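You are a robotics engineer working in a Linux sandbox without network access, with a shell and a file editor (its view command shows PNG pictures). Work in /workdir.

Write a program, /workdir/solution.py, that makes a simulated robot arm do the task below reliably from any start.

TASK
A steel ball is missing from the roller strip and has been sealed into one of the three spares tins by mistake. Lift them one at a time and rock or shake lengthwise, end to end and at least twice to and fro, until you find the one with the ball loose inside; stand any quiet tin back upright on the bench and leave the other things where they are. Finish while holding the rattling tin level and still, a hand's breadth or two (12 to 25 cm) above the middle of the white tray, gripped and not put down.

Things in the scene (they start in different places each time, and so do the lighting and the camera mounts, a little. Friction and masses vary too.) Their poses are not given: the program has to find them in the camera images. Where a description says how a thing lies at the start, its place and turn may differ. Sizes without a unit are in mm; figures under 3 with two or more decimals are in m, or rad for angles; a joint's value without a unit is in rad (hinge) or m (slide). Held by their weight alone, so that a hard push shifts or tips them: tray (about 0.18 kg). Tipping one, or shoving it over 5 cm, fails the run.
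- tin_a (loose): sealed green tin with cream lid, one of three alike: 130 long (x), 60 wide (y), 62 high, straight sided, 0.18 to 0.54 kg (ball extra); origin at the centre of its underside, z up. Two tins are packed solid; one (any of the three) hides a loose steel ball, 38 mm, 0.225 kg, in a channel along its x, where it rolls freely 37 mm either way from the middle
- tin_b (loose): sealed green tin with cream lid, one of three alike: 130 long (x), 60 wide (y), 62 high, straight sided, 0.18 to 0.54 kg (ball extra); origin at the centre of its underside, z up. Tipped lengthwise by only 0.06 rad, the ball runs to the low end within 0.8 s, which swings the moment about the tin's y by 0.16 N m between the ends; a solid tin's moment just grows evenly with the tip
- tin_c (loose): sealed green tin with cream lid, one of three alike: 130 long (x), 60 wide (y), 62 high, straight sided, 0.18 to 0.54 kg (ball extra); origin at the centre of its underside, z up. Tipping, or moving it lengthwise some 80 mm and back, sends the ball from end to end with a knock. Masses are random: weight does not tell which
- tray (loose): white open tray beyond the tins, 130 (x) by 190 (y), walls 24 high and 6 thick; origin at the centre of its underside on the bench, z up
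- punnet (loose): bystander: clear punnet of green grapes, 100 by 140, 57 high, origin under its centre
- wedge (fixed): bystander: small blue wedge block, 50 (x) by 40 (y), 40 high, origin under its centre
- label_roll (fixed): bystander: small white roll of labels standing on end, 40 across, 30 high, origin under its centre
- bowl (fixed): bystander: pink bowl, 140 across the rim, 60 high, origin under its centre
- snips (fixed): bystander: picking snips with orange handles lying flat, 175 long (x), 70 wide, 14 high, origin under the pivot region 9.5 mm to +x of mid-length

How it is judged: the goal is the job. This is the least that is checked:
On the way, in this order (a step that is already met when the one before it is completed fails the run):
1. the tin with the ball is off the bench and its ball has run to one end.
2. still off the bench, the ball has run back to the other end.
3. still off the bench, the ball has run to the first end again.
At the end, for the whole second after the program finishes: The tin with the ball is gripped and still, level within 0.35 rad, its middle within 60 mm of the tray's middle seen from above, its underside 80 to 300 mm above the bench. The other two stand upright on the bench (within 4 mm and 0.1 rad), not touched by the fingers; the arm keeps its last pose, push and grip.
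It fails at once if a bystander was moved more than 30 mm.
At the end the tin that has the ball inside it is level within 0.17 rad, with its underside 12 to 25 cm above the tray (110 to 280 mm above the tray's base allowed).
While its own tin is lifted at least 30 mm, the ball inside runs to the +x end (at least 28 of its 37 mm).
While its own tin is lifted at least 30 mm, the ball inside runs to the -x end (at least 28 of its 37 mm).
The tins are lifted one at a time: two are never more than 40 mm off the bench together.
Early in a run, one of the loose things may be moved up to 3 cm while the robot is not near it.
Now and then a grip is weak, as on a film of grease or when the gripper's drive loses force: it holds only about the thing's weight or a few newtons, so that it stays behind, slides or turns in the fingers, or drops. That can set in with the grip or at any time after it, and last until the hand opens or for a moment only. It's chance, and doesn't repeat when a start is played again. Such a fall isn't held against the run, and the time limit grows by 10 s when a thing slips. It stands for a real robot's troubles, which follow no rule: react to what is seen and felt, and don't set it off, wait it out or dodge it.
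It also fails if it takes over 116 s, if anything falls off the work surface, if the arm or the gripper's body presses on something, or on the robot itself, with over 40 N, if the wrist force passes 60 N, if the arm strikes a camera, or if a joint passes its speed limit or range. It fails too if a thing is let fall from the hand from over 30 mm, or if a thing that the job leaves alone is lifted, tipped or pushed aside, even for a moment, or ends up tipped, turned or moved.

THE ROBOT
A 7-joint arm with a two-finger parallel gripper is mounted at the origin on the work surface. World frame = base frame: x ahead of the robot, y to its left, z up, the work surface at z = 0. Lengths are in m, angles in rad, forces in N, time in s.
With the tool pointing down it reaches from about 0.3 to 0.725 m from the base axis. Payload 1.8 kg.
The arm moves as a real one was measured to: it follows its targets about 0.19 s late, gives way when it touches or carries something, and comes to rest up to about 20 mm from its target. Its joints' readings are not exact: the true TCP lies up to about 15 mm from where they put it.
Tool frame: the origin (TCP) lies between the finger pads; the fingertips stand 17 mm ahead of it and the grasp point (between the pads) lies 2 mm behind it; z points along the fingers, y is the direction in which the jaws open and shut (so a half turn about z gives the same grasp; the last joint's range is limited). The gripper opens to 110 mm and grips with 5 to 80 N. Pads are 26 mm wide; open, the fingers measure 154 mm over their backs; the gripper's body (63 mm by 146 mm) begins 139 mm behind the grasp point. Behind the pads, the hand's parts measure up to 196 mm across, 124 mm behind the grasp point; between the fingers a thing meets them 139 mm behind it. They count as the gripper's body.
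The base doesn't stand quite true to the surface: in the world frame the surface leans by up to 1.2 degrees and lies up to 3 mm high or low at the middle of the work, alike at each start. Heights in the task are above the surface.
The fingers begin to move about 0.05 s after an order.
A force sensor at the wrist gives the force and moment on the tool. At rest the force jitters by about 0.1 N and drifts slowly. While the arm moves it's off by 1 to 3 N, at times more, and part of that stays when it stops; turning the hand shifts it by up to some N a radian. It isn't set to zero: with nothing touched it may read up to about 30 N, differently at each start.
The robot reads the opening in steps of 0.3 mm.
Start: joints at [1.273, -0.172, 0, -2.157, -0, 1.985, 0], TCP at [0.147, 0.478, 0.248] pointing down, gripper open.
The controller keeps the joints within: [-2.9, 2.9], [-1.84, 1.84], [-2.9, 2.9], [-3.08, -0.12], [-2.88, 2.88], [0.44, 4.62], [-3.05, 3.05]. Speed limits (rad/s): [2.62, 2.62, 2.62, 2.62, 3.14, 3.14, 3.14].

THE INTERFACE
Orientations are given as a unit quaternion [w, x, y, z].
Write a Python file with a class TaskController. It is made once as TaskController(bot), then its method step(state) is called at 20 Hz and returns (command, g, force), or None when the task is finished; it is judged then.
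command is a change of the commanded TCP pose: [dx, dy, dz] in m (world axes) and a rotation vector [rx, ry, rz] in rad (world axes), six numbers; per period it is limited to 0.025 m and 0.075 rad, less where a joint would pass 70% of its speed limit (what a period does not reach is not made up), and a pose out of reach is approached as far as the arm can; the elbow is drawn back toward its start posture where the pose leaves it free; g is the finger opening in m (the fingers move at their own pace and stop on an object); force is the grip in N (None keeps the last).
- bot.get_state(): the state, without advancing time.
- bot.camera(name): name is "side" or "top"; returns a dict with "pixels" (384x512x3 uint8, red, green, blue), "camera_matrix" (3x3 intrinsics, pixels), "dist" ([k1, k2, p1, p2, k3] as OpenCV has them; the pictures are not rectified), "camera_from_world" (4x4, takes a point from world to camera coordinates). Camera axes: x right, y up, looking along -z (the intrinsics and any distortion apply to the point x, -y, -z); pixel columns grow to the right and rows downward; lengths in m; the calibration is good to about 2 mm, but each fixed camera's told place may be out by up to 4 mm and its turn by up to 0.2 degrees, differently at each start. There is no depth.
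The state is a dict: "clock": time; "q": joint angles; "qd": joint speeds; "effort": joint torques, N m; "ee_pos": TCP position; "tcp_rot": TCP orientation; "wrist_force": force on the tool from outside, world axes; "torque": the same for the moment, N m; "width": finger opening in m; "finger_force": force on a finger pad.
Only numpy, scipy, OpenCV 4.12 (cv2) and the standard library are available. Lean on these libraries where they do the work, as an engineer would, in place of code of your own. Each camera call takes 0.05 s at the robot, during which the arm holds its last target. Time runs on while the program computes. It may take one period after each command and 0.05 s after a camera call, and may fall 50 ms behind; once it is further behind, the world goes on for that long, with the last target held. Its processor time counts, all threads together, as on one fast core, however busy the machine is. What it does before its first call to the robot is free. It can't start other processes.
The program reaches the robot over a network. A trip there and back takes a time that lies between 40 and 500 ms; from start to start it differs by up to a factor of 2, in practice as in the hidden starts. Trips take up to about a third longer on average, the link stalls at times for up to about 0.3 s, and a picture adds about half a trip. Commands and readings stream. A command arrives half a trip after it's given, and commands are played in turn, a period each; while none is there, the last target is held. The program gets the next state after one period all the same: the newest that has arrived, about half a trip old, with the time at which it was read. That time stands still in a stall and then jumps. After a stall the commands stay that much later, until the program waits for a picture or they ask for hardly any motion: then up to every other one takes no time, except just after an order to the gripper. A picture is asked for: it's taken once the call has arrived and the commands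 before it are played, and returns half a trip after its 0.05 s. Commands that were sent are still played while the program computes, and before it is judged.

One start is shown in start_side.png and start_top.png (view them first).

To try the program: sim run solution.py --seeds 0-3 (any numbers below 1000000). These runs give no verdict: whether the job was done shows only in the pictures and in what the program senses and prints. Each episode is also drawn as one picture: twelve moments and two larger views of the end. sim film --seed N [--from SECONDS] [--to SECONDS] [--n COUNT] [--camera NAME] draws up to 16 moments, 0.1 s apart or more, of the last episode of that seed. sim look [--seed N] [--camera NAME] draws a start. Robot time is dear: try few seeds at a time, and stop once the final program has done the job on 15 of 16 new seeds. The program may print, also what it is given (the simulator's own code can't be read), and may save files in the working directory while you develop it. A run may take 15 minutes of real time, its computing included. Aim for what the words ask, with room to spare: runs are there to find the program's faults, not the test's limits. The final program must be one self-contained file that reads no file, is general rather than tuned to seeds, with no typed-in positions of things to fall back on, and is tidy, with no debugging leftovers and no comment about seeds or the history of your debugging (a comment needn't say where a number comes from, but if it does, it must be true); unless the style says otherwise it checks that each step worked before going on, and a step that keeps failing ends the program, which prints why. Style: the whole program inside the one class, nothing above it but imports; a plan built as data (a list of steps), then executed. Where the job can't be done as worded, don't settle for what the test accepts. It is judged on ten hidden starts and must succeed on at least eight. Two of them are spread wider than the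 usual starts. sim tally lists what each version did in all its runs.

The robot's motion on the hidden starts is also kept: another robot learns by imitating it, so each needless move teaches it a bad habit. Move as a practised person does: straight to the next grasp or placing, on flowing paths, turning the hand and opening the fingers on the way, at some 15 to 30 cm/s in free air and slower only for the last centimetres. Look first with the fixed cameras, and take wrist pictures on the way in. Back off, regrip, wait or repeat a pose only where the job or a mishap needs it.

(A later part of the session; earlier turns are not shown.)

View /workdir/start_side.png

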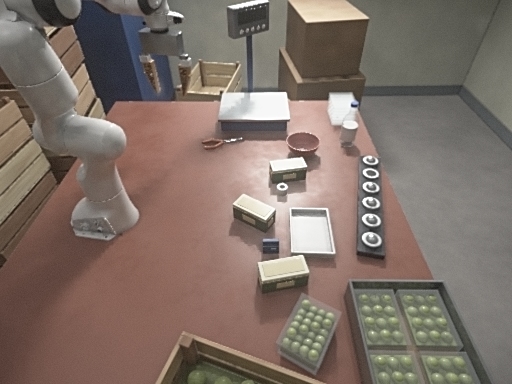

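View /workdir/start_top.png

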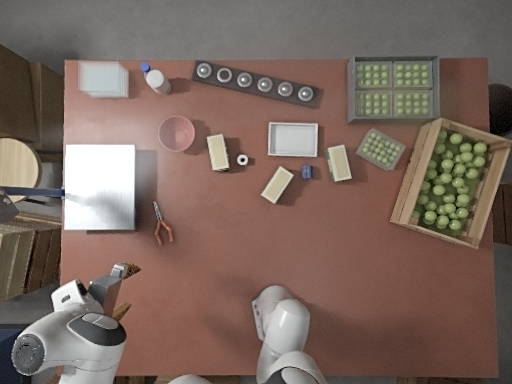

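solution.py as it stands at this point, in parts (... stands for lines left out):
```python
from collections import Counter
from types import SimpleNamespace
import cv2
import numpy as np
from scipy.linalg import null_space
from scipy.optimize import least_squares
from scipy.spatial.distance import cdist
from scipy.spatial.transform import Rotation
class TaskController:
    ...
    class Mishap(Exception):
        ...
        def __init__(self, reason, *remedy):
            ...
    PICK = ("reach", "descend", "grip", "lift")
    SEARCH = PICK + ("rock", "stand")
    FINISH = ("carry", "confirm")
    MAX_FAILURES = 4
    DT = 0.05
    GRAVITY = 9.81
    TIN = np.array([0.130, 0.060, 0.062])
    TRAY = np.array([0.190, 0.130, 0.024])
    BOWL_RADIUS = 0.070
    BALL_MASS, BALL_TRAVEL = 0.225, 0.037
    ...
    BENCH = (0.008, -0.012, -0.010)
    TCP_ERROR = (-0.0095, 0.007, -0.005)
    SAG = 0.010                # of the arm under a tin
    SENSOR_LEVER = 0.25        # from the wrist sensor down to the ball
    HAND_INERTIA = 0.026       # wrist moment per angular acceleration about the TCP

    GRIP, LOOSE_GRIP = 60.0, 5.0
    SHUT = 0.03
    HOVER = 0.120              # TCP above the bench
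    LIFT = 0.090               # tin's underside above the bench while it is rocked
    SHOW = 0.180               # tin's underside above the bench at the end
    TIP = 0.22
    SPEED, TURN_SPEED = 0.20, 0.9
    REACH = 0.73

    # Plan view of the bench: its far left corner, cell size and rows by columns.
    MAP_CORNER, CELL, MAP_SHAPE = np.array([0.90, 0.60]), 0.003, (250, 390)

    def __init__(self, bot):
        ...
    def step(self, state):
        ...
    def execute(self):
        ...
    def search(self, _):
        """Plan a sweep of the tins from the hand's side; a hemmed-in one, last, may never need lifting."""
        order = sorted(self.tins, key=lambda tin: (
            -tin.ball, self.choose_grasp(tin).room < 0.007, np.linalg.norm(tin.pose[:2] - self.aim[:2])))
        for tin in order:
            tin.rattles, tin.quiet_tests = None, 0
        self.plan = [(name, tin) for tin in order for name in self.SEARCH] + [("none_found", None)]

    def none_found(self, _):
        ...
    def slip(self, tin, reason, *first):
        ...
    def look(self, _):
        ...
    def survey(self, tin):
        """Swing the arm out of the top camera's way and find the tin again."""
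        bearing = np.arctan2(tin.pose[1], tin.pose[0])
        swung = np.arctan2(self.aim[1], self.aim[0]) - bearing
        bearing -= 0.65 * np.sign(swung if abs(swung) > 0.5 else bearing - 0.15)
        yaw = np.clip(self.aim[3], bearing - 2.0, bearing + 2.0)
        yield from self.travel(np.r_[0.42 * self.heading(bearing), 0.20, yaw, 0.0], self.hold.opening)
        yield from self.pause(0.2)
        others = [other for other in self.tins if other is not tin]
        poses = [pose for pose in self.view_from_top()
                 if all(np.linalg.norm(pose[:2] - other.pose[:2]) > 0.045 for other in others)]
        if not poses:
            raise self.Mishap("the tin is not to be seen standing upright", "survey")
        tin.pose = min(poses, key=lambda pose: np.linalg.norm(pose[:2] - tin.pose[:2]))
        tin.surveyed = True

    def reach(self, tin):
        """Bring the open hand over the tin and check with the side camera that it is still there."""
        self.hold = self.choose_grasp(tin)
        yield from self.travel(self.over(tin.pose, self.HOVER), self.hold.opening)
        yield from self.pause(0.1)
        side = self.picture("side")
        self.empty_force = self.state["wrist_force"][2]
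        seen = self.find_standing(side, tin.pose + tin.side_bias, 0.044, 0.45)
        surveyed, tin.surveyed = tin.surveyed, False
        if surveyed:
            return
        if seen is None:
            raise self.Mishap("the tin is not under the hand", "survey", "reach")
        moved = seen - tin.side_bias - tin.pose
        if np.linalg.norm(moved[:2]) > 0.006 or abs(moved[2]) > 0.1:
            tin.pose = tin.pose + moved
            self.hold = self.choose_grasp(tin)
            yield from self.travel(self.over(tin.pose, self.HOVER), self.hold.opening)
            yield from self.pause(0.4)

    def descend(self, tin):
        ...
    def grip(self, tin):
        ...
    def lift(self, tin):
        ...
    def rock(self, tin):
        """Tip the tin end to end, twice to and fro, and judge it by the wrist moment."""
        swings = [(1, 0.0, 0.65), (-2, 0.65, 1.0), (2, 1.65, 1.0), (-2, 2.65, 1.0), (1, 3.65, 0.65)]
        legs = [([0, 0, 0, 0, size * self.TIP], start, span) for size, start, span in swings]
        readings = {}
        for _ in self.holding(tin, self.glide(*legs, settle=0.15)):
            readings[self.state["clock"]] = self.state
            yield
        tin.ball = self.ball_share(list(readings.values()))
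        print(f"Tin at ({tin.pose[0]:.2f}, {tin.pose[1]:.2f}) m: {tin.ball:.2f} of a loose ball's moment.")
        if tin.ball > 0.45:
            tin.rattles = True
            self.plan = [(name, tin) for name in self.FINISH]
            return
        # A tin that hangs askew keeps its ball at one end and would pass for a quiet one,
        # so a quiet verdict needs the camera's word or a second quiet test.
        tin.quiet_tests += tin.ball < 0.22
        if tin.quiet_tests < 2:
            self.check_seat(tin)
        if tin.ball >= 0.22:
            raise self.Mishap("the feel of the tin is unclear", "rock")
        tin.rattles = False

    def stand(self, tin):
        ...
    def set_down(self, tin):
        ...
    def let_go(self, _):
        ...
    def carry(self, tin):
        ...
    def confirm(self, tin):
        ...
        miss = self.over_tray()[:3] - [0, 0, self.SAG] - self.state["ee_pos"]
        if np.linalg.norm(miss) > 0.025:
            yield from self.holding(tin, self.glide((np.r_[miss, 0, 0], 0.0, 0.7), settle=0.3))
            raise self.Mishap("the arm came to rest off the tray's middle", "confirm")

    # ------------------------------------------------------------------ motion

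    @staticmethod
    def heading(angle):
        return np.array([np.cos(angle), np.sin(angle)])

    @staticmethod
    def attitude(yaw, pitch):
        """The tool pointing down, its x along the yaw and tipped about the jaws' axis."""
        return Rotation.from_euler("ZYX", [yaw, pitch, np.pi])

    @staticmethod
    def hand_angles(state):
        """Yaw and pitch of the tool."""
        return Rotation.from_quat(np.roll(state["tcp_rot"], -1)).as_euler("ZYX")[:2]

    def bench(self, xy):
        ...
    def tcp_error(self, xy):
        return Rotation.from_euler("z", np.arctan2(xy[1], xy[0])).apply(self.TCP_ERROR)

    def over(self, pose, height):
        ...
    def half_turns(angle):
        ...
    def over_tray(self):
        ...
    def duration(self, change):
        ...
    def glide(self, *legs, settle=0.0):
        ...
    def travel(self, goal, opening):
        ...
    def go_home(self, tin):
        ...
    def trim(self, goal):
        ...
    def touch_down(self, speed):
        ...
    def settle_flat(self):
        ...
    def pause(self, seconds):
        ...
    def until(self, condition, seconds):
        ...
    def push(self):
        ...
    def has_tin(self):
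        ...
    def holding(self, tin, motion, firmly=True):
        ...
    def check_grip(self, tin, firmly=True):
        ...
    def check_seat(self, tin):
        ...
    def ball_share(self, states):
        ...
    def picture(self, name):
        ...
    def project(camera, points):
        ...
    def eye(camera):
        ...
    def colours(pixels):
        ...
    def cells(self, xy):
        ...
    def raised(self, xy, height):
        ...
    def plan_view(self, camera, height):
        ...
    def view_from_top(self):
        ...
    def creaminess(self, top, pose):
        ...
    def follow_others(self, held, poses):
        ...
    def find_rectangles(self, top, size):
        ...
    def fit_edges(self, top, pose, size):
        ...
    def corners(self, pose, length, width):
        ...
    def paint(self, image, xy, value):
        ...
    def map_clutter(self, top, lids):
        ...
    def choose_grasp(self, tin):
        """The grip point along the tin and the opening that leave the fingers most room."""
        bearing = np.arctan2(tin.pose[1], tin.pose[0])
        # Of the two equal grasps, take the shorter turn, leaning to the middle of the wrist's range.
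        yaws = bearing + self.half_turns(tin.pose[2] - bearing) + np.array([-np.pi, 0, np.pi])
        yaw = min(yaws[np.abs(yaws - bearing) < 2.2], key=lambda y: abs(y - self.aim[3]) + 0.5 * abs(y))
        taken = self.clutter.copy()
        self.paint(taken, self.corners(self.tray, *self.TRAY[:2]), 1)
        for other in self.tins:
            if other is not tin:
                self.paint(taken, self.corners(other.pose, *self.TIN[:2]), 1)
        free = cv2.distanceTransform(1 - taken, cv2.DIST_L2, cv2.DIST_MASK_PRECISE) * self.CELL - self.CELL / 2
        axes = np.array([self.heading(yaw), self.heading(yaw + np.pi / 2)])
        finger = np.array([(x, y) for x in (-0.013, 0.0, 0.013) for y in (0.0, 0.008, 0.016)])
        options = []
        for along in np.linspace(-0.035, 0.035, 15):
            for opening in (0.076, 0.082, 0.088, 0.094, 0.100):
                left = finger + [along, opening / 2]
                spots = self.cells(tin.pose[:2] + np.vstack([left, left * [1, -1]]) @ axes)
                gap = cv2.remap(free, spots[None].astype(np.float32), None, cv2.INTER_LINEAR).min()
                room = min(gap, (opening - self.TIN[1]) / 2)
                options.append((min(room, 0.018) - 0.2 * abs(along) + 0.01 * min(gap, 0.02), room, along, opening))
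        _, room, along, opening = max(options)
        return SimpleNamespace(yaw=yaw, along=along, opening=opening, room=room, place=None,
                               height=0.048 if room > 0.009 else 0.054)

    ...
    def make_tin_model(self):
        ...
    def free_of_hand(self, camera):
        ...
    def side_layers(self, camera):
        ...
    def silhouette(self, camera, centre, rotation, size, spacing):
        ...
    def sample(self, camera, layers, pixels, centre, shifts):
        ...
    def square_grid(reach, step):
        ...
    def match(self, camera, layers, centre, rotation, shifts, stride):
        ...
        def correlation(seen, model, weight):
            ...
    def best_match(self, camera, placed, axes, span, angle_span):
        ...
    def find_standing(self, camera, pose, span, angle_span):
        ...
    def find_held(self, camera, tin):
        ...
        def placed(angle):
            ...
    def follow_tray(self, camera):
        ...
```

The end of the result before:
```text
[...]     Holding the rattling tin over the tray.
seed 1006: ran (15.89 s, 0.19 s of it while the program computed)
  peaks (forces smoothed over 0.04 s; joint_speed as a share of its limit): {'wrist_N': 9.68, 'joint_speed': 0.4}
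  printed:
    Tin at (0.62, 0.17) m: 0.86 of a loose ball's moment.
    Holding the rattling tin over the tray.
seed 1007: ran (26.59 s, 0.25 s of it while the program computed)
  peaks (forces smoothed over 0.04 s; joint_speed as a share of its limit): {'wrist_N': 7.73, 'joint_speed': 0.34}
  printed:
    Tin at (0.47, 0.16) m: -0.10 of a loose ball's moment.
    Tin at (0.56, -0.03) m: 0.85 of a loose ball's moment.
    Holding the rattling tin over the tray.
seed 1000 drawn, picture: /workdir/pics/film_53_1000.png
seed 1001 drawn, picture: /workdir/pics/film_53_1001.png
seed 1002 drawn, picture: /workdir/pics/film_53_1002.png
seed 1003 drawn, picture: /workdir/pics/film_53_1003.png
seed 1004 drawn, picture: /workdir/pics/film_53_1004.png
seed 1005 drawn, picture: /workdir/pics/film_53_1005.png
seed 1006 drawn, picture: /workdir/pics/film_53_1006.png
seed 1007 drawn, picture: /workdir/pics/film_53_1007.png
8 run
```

```bash
cd /workdir; sim film --seed 1002 --from 17.5 --to 24.5 --n 16 --camera side; sim film --seed 1001 --from 4.5 --to 19.5 --n 16 --camera side; ls -t pics | head -3
```

```text
picture: /workdir/pics/part_1_1002.png
picture: /workdir/pics/part_2_1001.png
part_2_1001.png
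part_1_1002.png
film_53_1007.png
```

View /workdir/pics/part_1_1002.png

View /workdir/pics/part_2_1001.png

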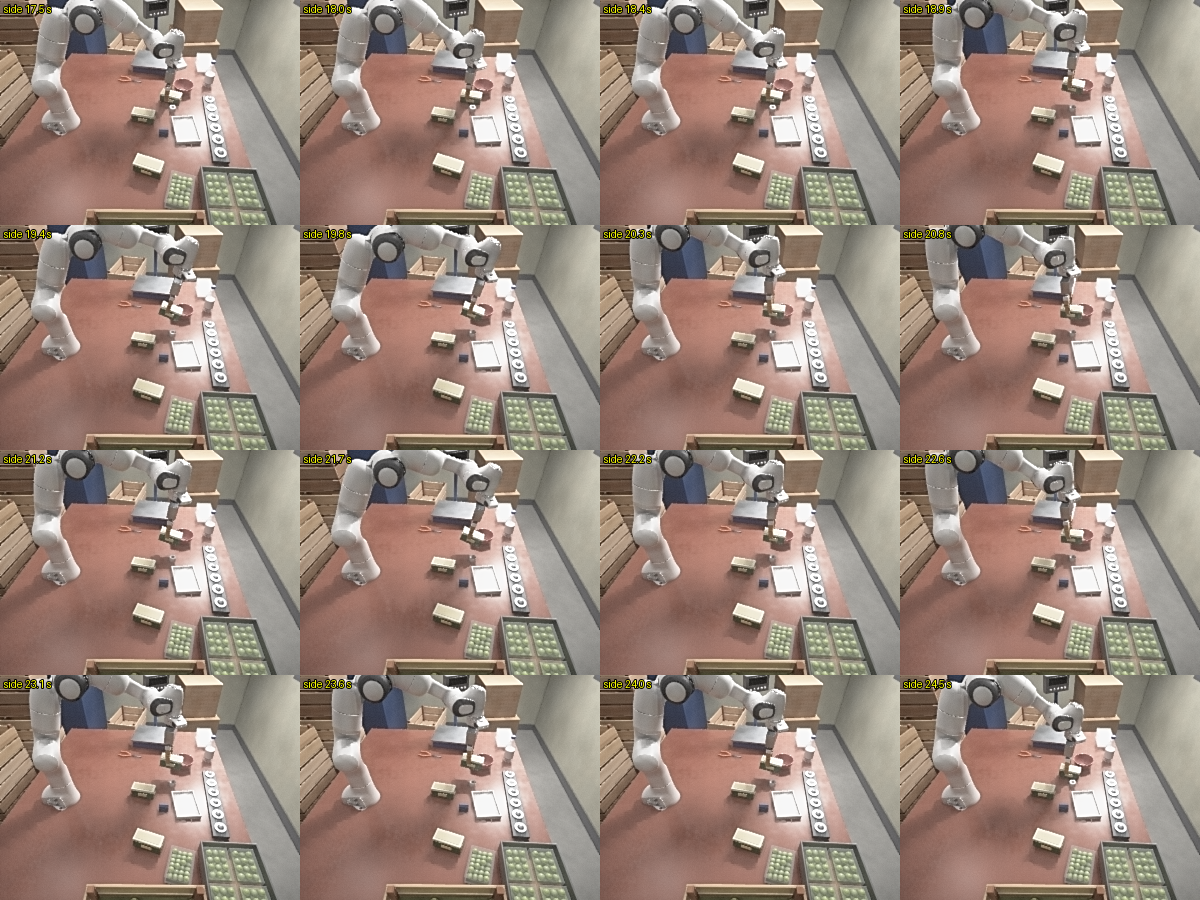

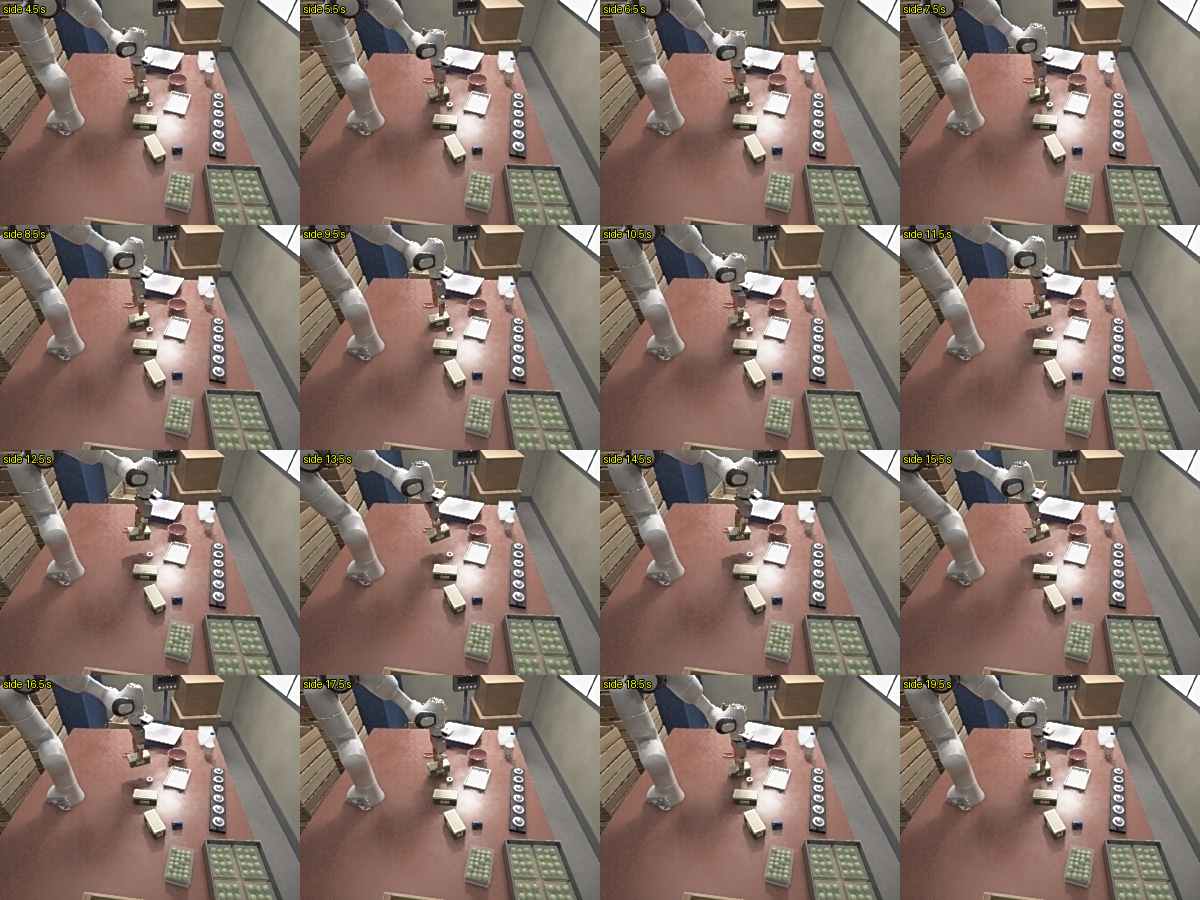

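```bash
cd /workdir; cat solution.py logger.py > dev.py; sim run dev.py --seeds 1001-1002; python3 -c "
import cv2,numpy as np
a=cv2.imread('pics/part_1_1002.png');o=[cv2.resize(a[r*225+55:r*225+115,c*300+140:c*300+210],None,fx=5,fy=5,interpolation=cv2.INTER_CUBIC) for r in range(4) for c in range(4)]
cv2.imwrite('m2.png',np.vstack([np.hstack(o[i:i+4]) for i in range(0,16,4)]))"
```

View /workdir/m2.png

```text
seed 1001: ran (38.48 s, 0.31 s of it while the program computed)
  peaks (forces smoothed over 0.04 s; joint_speed as a share of its limit): {'wrist_N': 8.67, 'joint_speed': 0.29}
  printed:
    3.1 seen 0.698 [ 0.001  0.    -0.09 ]
    4.7 grasp err [ 0.173 -1.405 -1.347] along 0.0 room 0.02 pose [0.37  0.235 0.366]
    9.9 BALL -0.047
    Tin at (0.37, 0.24) m: -0.05 of a loose ball's moment.
    10.2 rock held 0.667 -0.09 [0.    0.001]
    12.5 place err [-2.28  -2.935 -0.667]
    14.9 seen 0.679 [0.   0.   0.02]
    16.4 grasp err [-1.041 -2.544 -1.554] along 0.0 room 0.02 pose [ 0.433 -0.013  3.062]
    21.6 BALL -0.06
    Tin at (0.43, -0.01) m: -0.06 of a loose ball's moment.
    21.9 rock held 0.571 0.03 [0.    0.002]
    24.2 place err [-4.609 -0.701 -0.623]
    26.4 seen 0.691 [-0.001 -0.001  0.02 ]
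    27.9 grasp err [-2.658  1.417 -2.301] along 0.0 room 0.019 pose [ 0.488 -0.189  2.038]
    33.1 BALL 1.025
    Tin at (0.49, -0.19) m: 1.03 of a loose ball's moment.
    36.4 confirm held 0.621 -0.02 [0.003 0.003]
    Holding the rattling tin over the tray.
    37.1 tray [0.625 0.181 1.269] tcp [0.631 0.176 0.225] [-0.797  0.01 ]
    data/r1799217148588023634.pkl
seed 1002: ran (27.77 s, 0.28 s of it while the program computed)
  peaks (forces smoothed over 0.04 s; joint_speed as a share of its limit): {'wrist_N': 8.39, 'joint_speed': 0.33}
  printed:
    3.9 seen 0.702 [-0.001  0.    -0.02 ]
    5.5 grasp err [ 0.697 -0.109 -1.582] along 0.0 room 0.02 pose [0.444 0.057 2.963]
    10.7 BALL -0.106
    Tin at (0.44, 0.06) m: -0.11 of a loose ball's moment.
    11.0 rock held 0.649 -0.04 [-0.003  0.002]
    13.2 place err [-3.943 -1.632 -0.354]
    15.4 seen 0.675 [-0.003  0.     0.12 ]
    17.9 grasp err [-2.409 -0.99  -2.8  ] along -0.015 room 0.019 pose [0.6   0.235 2.918]
    23.1 BALL 0.789
    Tin at (0.60, 0.24) m: 0.79 of a loose ball's moment.
    25.7 confirm held 0.677 0.02 [-0.003  0.005]
    Holding the rattling tin over the tray.
    26.4 tray [ 0.679 -0.024  1.696] tcp [ 0.669 -0.031  0.227] [-0.234  0.003]
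    data/r1799217132909229125.pkl
seed 1001 drawn, picture: /workdir/pics/film_55_1001.png
seed 1002 drawn, picture: /workdir/pics/film_55_1002.png
2 run
```

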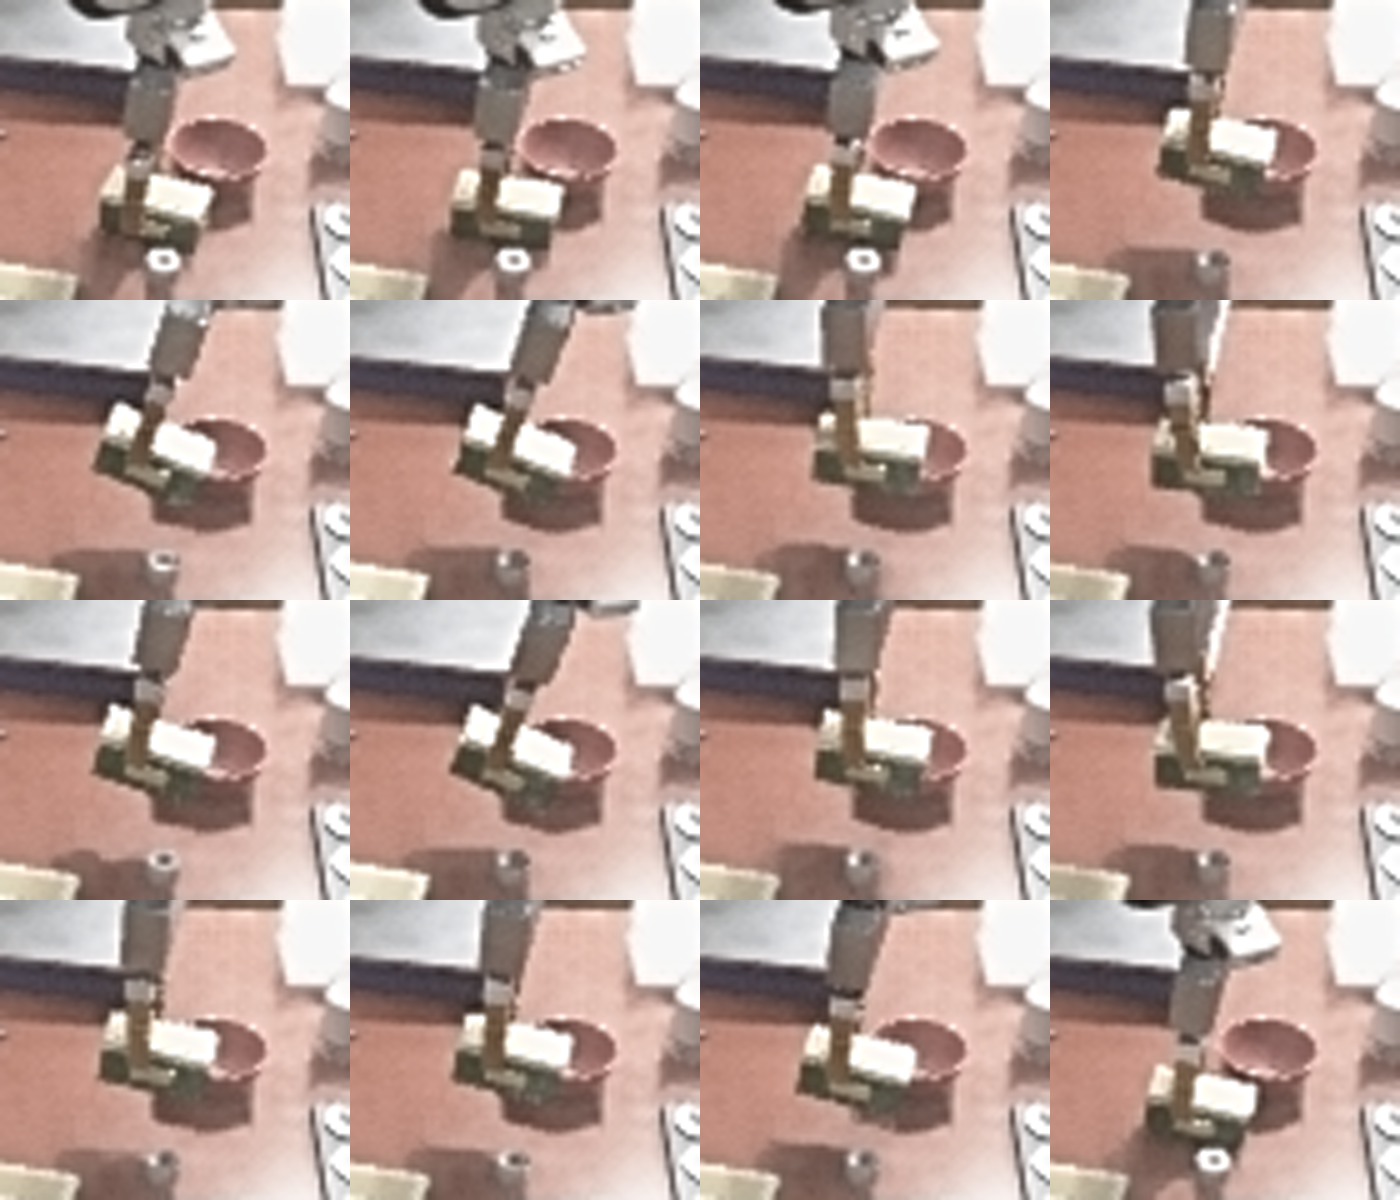

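```bash
cd /workdir; python3 - <<'E'
s=open('solution.py').read()
def rep(a,b):
    global s
    assert s.count(a)==1,(s.count(a),a);s=s.replace(a,b)
rep("    TIP = 0.22\n","    TIP = 0.27\n    QUIET, RATTLING = 0.15, 0.45   # shares of a loose ball's moment; between them the test is repeated\n")
rep("tin.ball > 0.45","tin.ball > self.RATTLING");rep("tin.ball < 0.22","tin.ball < self.QUIET");rep("tin.ball >= 0.22","tin.ball >= self.QUIET")
rep('''        if np.linalg.norm(moved[:2]) > 0.006 or abs(moved[2]) > 0.1:
''','''        if abs(moved[2]) < 0.15:   # within the side view's noise, and the jaws square it up
            moved[2] = 0.0
        if np.linalg.norm(moved[:2]) > 0.006 or moved[2]:
''')
rep('''        order = sorted(self.tins, key=lambda tin: (
            -tin.ball, self.choose_grasp(tin).room < 0.007, np.linalg.norm(tin.pose[:2] - self.aim[:2])))
''','''        order = sorted(self.tins, key=lambda tin: (
            -tin.ball, self.choose_grasp(tin).room < 0.007, abs(self.bearing(tin.pose) - self.bearing(self.aim))))
''')
rep('''    @staticmethod
    def attitude''','''    @staticmethod
    def bearing(place):
        return np.arctan2(place[1], place[0])

    @staticmethod
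    def attitude''')
s=s.replace("np.arctan2(tin.pose[1], tin.pose[0])","self.bearing(tin.pose)").replace("np.arctan2(self.aim[1], self.aim[0])","self.bearing(self.aim)").replace("np.arctan2(xy[1], xy[0])","self.bearing(xy)")
open('solution.py','w').write(s)
E
sim run solution.py --seeds 2000-2007 | grep -v drawn
```

```text
seed 2000: ran (38.99 s, 0.18 s of it while the program computed)
  peaks (forces smoothed over 0.04 s; joint_speed as a share of its limit): {'wrist_N': 8.17, 'joint_speed': 0.45}
  printed:
    Tin at (0.58, 0.25) m: -0.17 of a loose ball's moment.
    Tin at (0.50, 0.01) m: -0.12 of a loose ball's moment.
    Tin at (0.46, -0.15) m: 0.80 of a loose ball's moment.
    Holding the rattling tin over the tray.
seed 2001: ran (25.69 s, 0.21 s of it while the program computed)
  peaks (forces smoothed over 0.04 s; joint_speed as a share of its limit): {'wrist_N': 8.8, 'joint_speed': 0.51}
  printed:
    Tin at (0.50, 0.28) m: -0.08 of a loose ball's moment.
    Tin at (0.49, 0.03) m: 0.98 of a loose ball's moment.
    Holding the rattling tin over the tray.
seed 2002: ran (14.48 s, 0.19 s of it while the program computed)
  peaks (forces smoothed over 0.04 s; joint_speed as a share of its limit): {'wrist_N': 8.19, 'joint_speed': 0.27}
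  printed:
    Tin at (0.56, 0.30) m: 0.78 of a loose ball's moment.
    Holding the rattling tin over the tray.
seed 2003: ran (14.9 s, 0.2 s of it while the program computed)
  peaks (forces smoothed over 0.04 s; joint_speed as a share of its limit): {'wrist_N': 7.42, 'joint_speed': 0.27}
  printed:
    Tin at (0.40, 0.21) m: 0.87 of a loose ball's moment.
    Holding the rattling tin over the tray.
seed 2004: ran (26.78 s, 0.27 s of it while the program computed)
  peaks (forces smoothed over 0.04 s; joint_speed as a share of its limit): {'wrist_N': 8.08, 'joint_speed': 0.42}
  printed:
    Tin at (0.41, 0.20) m: -0.08 of a loose ball's moment.
    Tin at (0.52, -0.06) m: 0.81 of a loose ball's moment.
    Holding the rattling tin over the tray.
seed 2005: ran (38.15 s, 0.26 s of it while the program computed)
  peaks (forces smoothed over 0.04 s; joint_speed as a share of its limit): {'wrist_N': 9.95, 'joint_speed': 0.37}
  printed:
    Tin at (0.47, 0.30) m: -0.03 of a loose ball's moment.
    Tin at (0.44, 0.03) m: -0.03 of a loose ball's moment.
    Tin at (0.48, -0.18) m: 0.92 of a loose ball's moment.
    Holding the rattling tin over the tray.
seed 2006: ran (39.5 s, 0.27 s of it while the program computed)
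  peaks (forces smoothed over 0.04 s; joint_speed as a share of its limit): {'wrist_N': 8.13, 'joint_speed': 0.37}
  printed:
    Tin at (0.56, 0.23) m: -0.07 of a loose ball's moment.
    Tin at (0.47, -0.08) m: -0.14 of a loose ball's moment.
    Tin at (0.41, -0.21) m: 0.82 of a loose ball's moment.
    Holding the rattling tin over the tray.
seed 2007: ran (40.63 s, 0.34 s of it while the program computed)
  peaks (forces smoothed over 0.04 s; joint_speed as a share of its limit): {'wrist_N': 8.23, 'joint_speed': 0.39}
  printed:
    Tin at (0.42, 0.33) m: -0.04 of a loose ball's moment.
    Tin at (0.47, 0.03) m: -0.07 of a loose ball's moment.
    Tin at (0.39, -0.34) m: 0.83 of a loose ball's moment.
    Holding the rattling tin over the tray.
8 run
```

```bash
cd /workdir; sim run solution.py --seeds 2008-2015 | grep -v drawn; python3 -c "
import cv2,numpy as np,glob
o=[cv2.imread(glob.glob(f'pics/film_*_{s}.png')[-1])[675:] for s in range(2000,2016)]
o=[np.hstack([a[60:330,130:520],a[40:400,790:1120][:270]]) if 0 else np.hstack([a[40:340,140:500],a[60:360,810:1110]]) for a in o]
o+=[o[0]*0]*2
cv2.imwrite('m.png',np.vstack([np.hstack(o[i:i+3]) for i in range(0,18,3)]))"
```

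View /workdir/m.png

```text
seed 2008: ran (47.33 s, 0.11 s of it while the program computed)
  peaks (forces smoothed over 0.04 s; joint_speed as a share of its limit): {'wrist_N': 6.45, 'joint_speed': 0.49}
  printed:
    Tin at (0.50, 0.24) m: -0.07 of a loose ball's moment.
    'rock' failed: the grip has gone weak; next: set_down, reach, descend, grip, lift, rock, stand.
    'set_down' failed: the tin left the fingers; next: reach, descend, grip, lift, rock, stand.
    Tin at (0.45, 0.01) m: -0.14 of a loose ball's moment.
    Tin at (0.47, -0.36) m: 0.76 of a loose ball's moment.
    Holding the rattling tin over the tray.
seed 2009: ran (15.15 s, 0.23 s of it while the program computed)
  peaks (forces smoothed over 0.04 s; joint_speed as a share of its limit): {'wrist_N': 7.93, 'joint_speed': 0.28}
  printed:
    Tin at (0.58, 0.19) m: 0.83 of a loose ball's moment.
    Holding the rattling tin over the tray.
seed 2010: ran (25.3 s, 0.1 s of it while the program computed)
  peaks (forces smoothed over 0.04 s; joint_speed as a share of its limit): {'wrist_N': 9.18, 'joint_speed': 0.5}
  printed:
    Tin at (0.37, 0.31) m: -0.14 of a loose ball's moment.
    Tin at (0.53, 0.12) m: 0.74 of a loose ball's moment.
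    Holding the rattling tin over the tray.
seed 2011: ran (25.03 s, 0.28 s of it while the program computed)
  peaks (forces smoothed over 0.04 s; joint_speed as a share of its limit): {'wrist_N': 8.24, 'joint_speed': 0.46}
  printed:
    Tin at (0.51, 0.21) m: -0.03 of a loose ball's moment.
    Tin at (0.49, 0.05) m: 0.75 of a loose ball's moment.
    Holding the rattling tin over the tray.
seed 2012: ran (25.98 s, 0.57 s of it while the program computed)
  peaks (forces smoothed over 0.04 s; joint_speed as a share of its limit): {'wrist_N': 9.55, 'joint_speed': 0.42}
  printed:
    Tin at (0.58, 0.30) m: -0.06 of a loose ball's moment.
    Tin at (0.51, 0.00) m: 0.82 of a loose ball's moment.
    Holding the rattling tin over the tray.
seed 2013: ran (15.39 s, 0.19 s of it while the program computed)
  peaks (forces smoothed over 0.04 s; joint_speed as a share of its limit): {'wrist_N': 6.39, 'joint_speed': 0.35}
  printed:
    Tin at (0.42, 0.28) m: 0.79 of a loose ball's moment.
    Holding the rattling tin over the tray.
seed 2014: ran (36.22 s, 0.12 s of it while the program computed)
  peaks (forces smoothed over 0.04 s; joint_speed as a share of its limit): {'wrist_N': 14.26, 'joint_speed': 0.41}
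  printed:
    'rock' failed: the grip has gone weak; next: set_down, reach, descend, grip, lift, rock, stand.
    Tin at (0.40, 0.22) m: -0.06 of a loose ball's moment.
    Tin at (0.52, 0.16) m: 0.88 of a loose ball's moment.
    Holding the rattling tin over the tray.
seed 2015: ran (37.51 s, 0.39 s of it while the program computed)
  peaks (forces smoothed over 0.04 s; joint_speed as a share of its limit): {'wrist_N': 6.18, 'joint_speed': 0.36}
  printed:
    Tin at (0.40, 0.29) m: -0.05 of a loose ball's moment.
    Tin at (0.51, -0.00) m: -0.15 of a loose ball's moment.
    Tin at (0.38, -0.20) m: 0.74 of a loose ball's moment.
    Holding the rattling tin over the tray.
8 run
```

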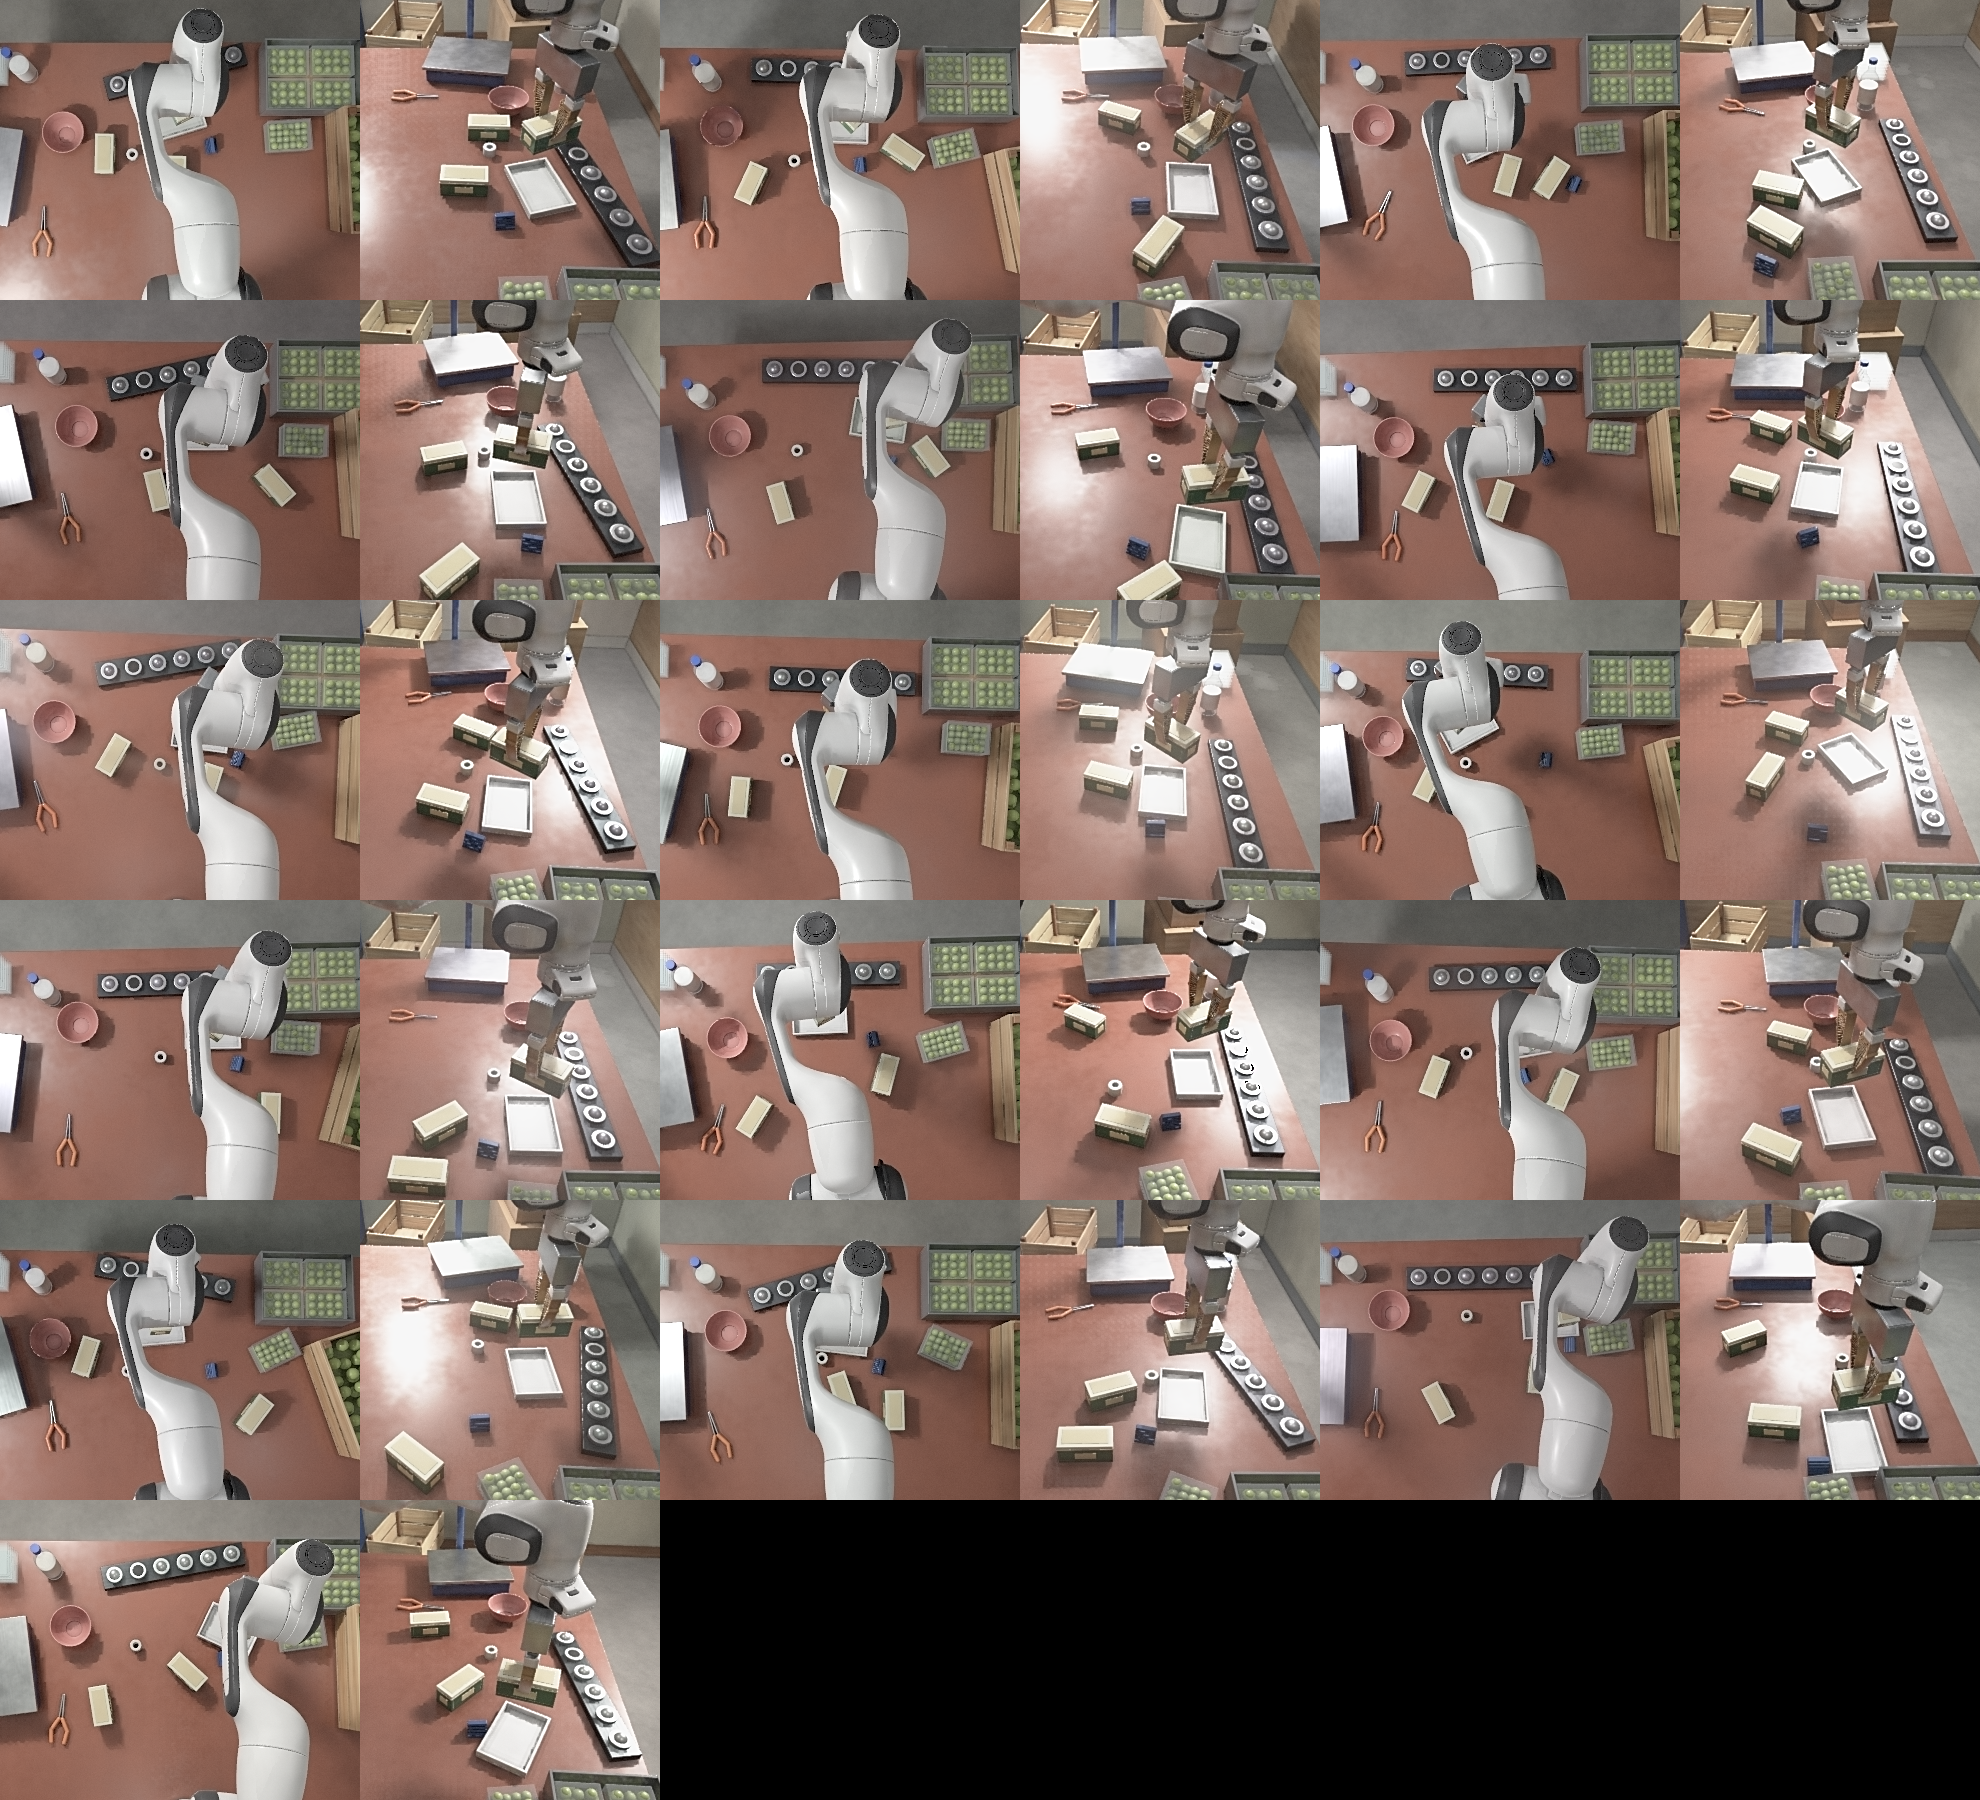

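```bash
cd /workdir; mkdir -p scratch; mv $(ls *.py *.sh m*.png | grep -v '^solution.py$') data tops scratch/; rm -rf __pycache__; ls; grep -nE "open\(|seed|pickle|debug" solution.py; sim tally | tail -8
```

```text
pics
scratch
solution.py
start_side.png
start_top.png
version 14, f_d.py: 1 runs, on seeds 0; peak wrist force 10 N, highest fall 0 mm, largest shift of a thing to be left alone 0 mm
version 15, f_c.py: 1 runs, on seeds 3; peak wrist force 6 N, highest fall 0 mm, largest shift of a thing to be left alone 0 mm
version 16, f_e.py: 1 runs, on seeds 5; peak wrist force 11 N, highest fall 0 mm, largest shift of a thing to be left alone 0 mm
version 17, dev.py: 2 runs, on seeds 530,544; peak wrist force 16 N, highest fall 0 mm, largest shift of a thing to be left alone 0 mm
version 18, dev.py: 1 runs, on seeds 544; peak wrist force 9 N, highest fall 0 mm, largest shift of a thing to be left alone 0 mm
version 19, solution.py: 8 runs, on seeds 1000-1007; peak wrist force 16 N, highest fall 2 mm, largest shift of a thing to be left alone 0 mm
version 20, dev.py: 2 runs, on seeds 1001-1002; peak wrist force 9 N, highest fall 0 mm, largest shift of a thing to be left alone 0 mm
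version 21, solution.py as it stands: 16 runs, on seeds 2000-2015; peak wrist force 14 N, highest fall 19 mm, largest shift of a thing to be left alone 0 mm
```

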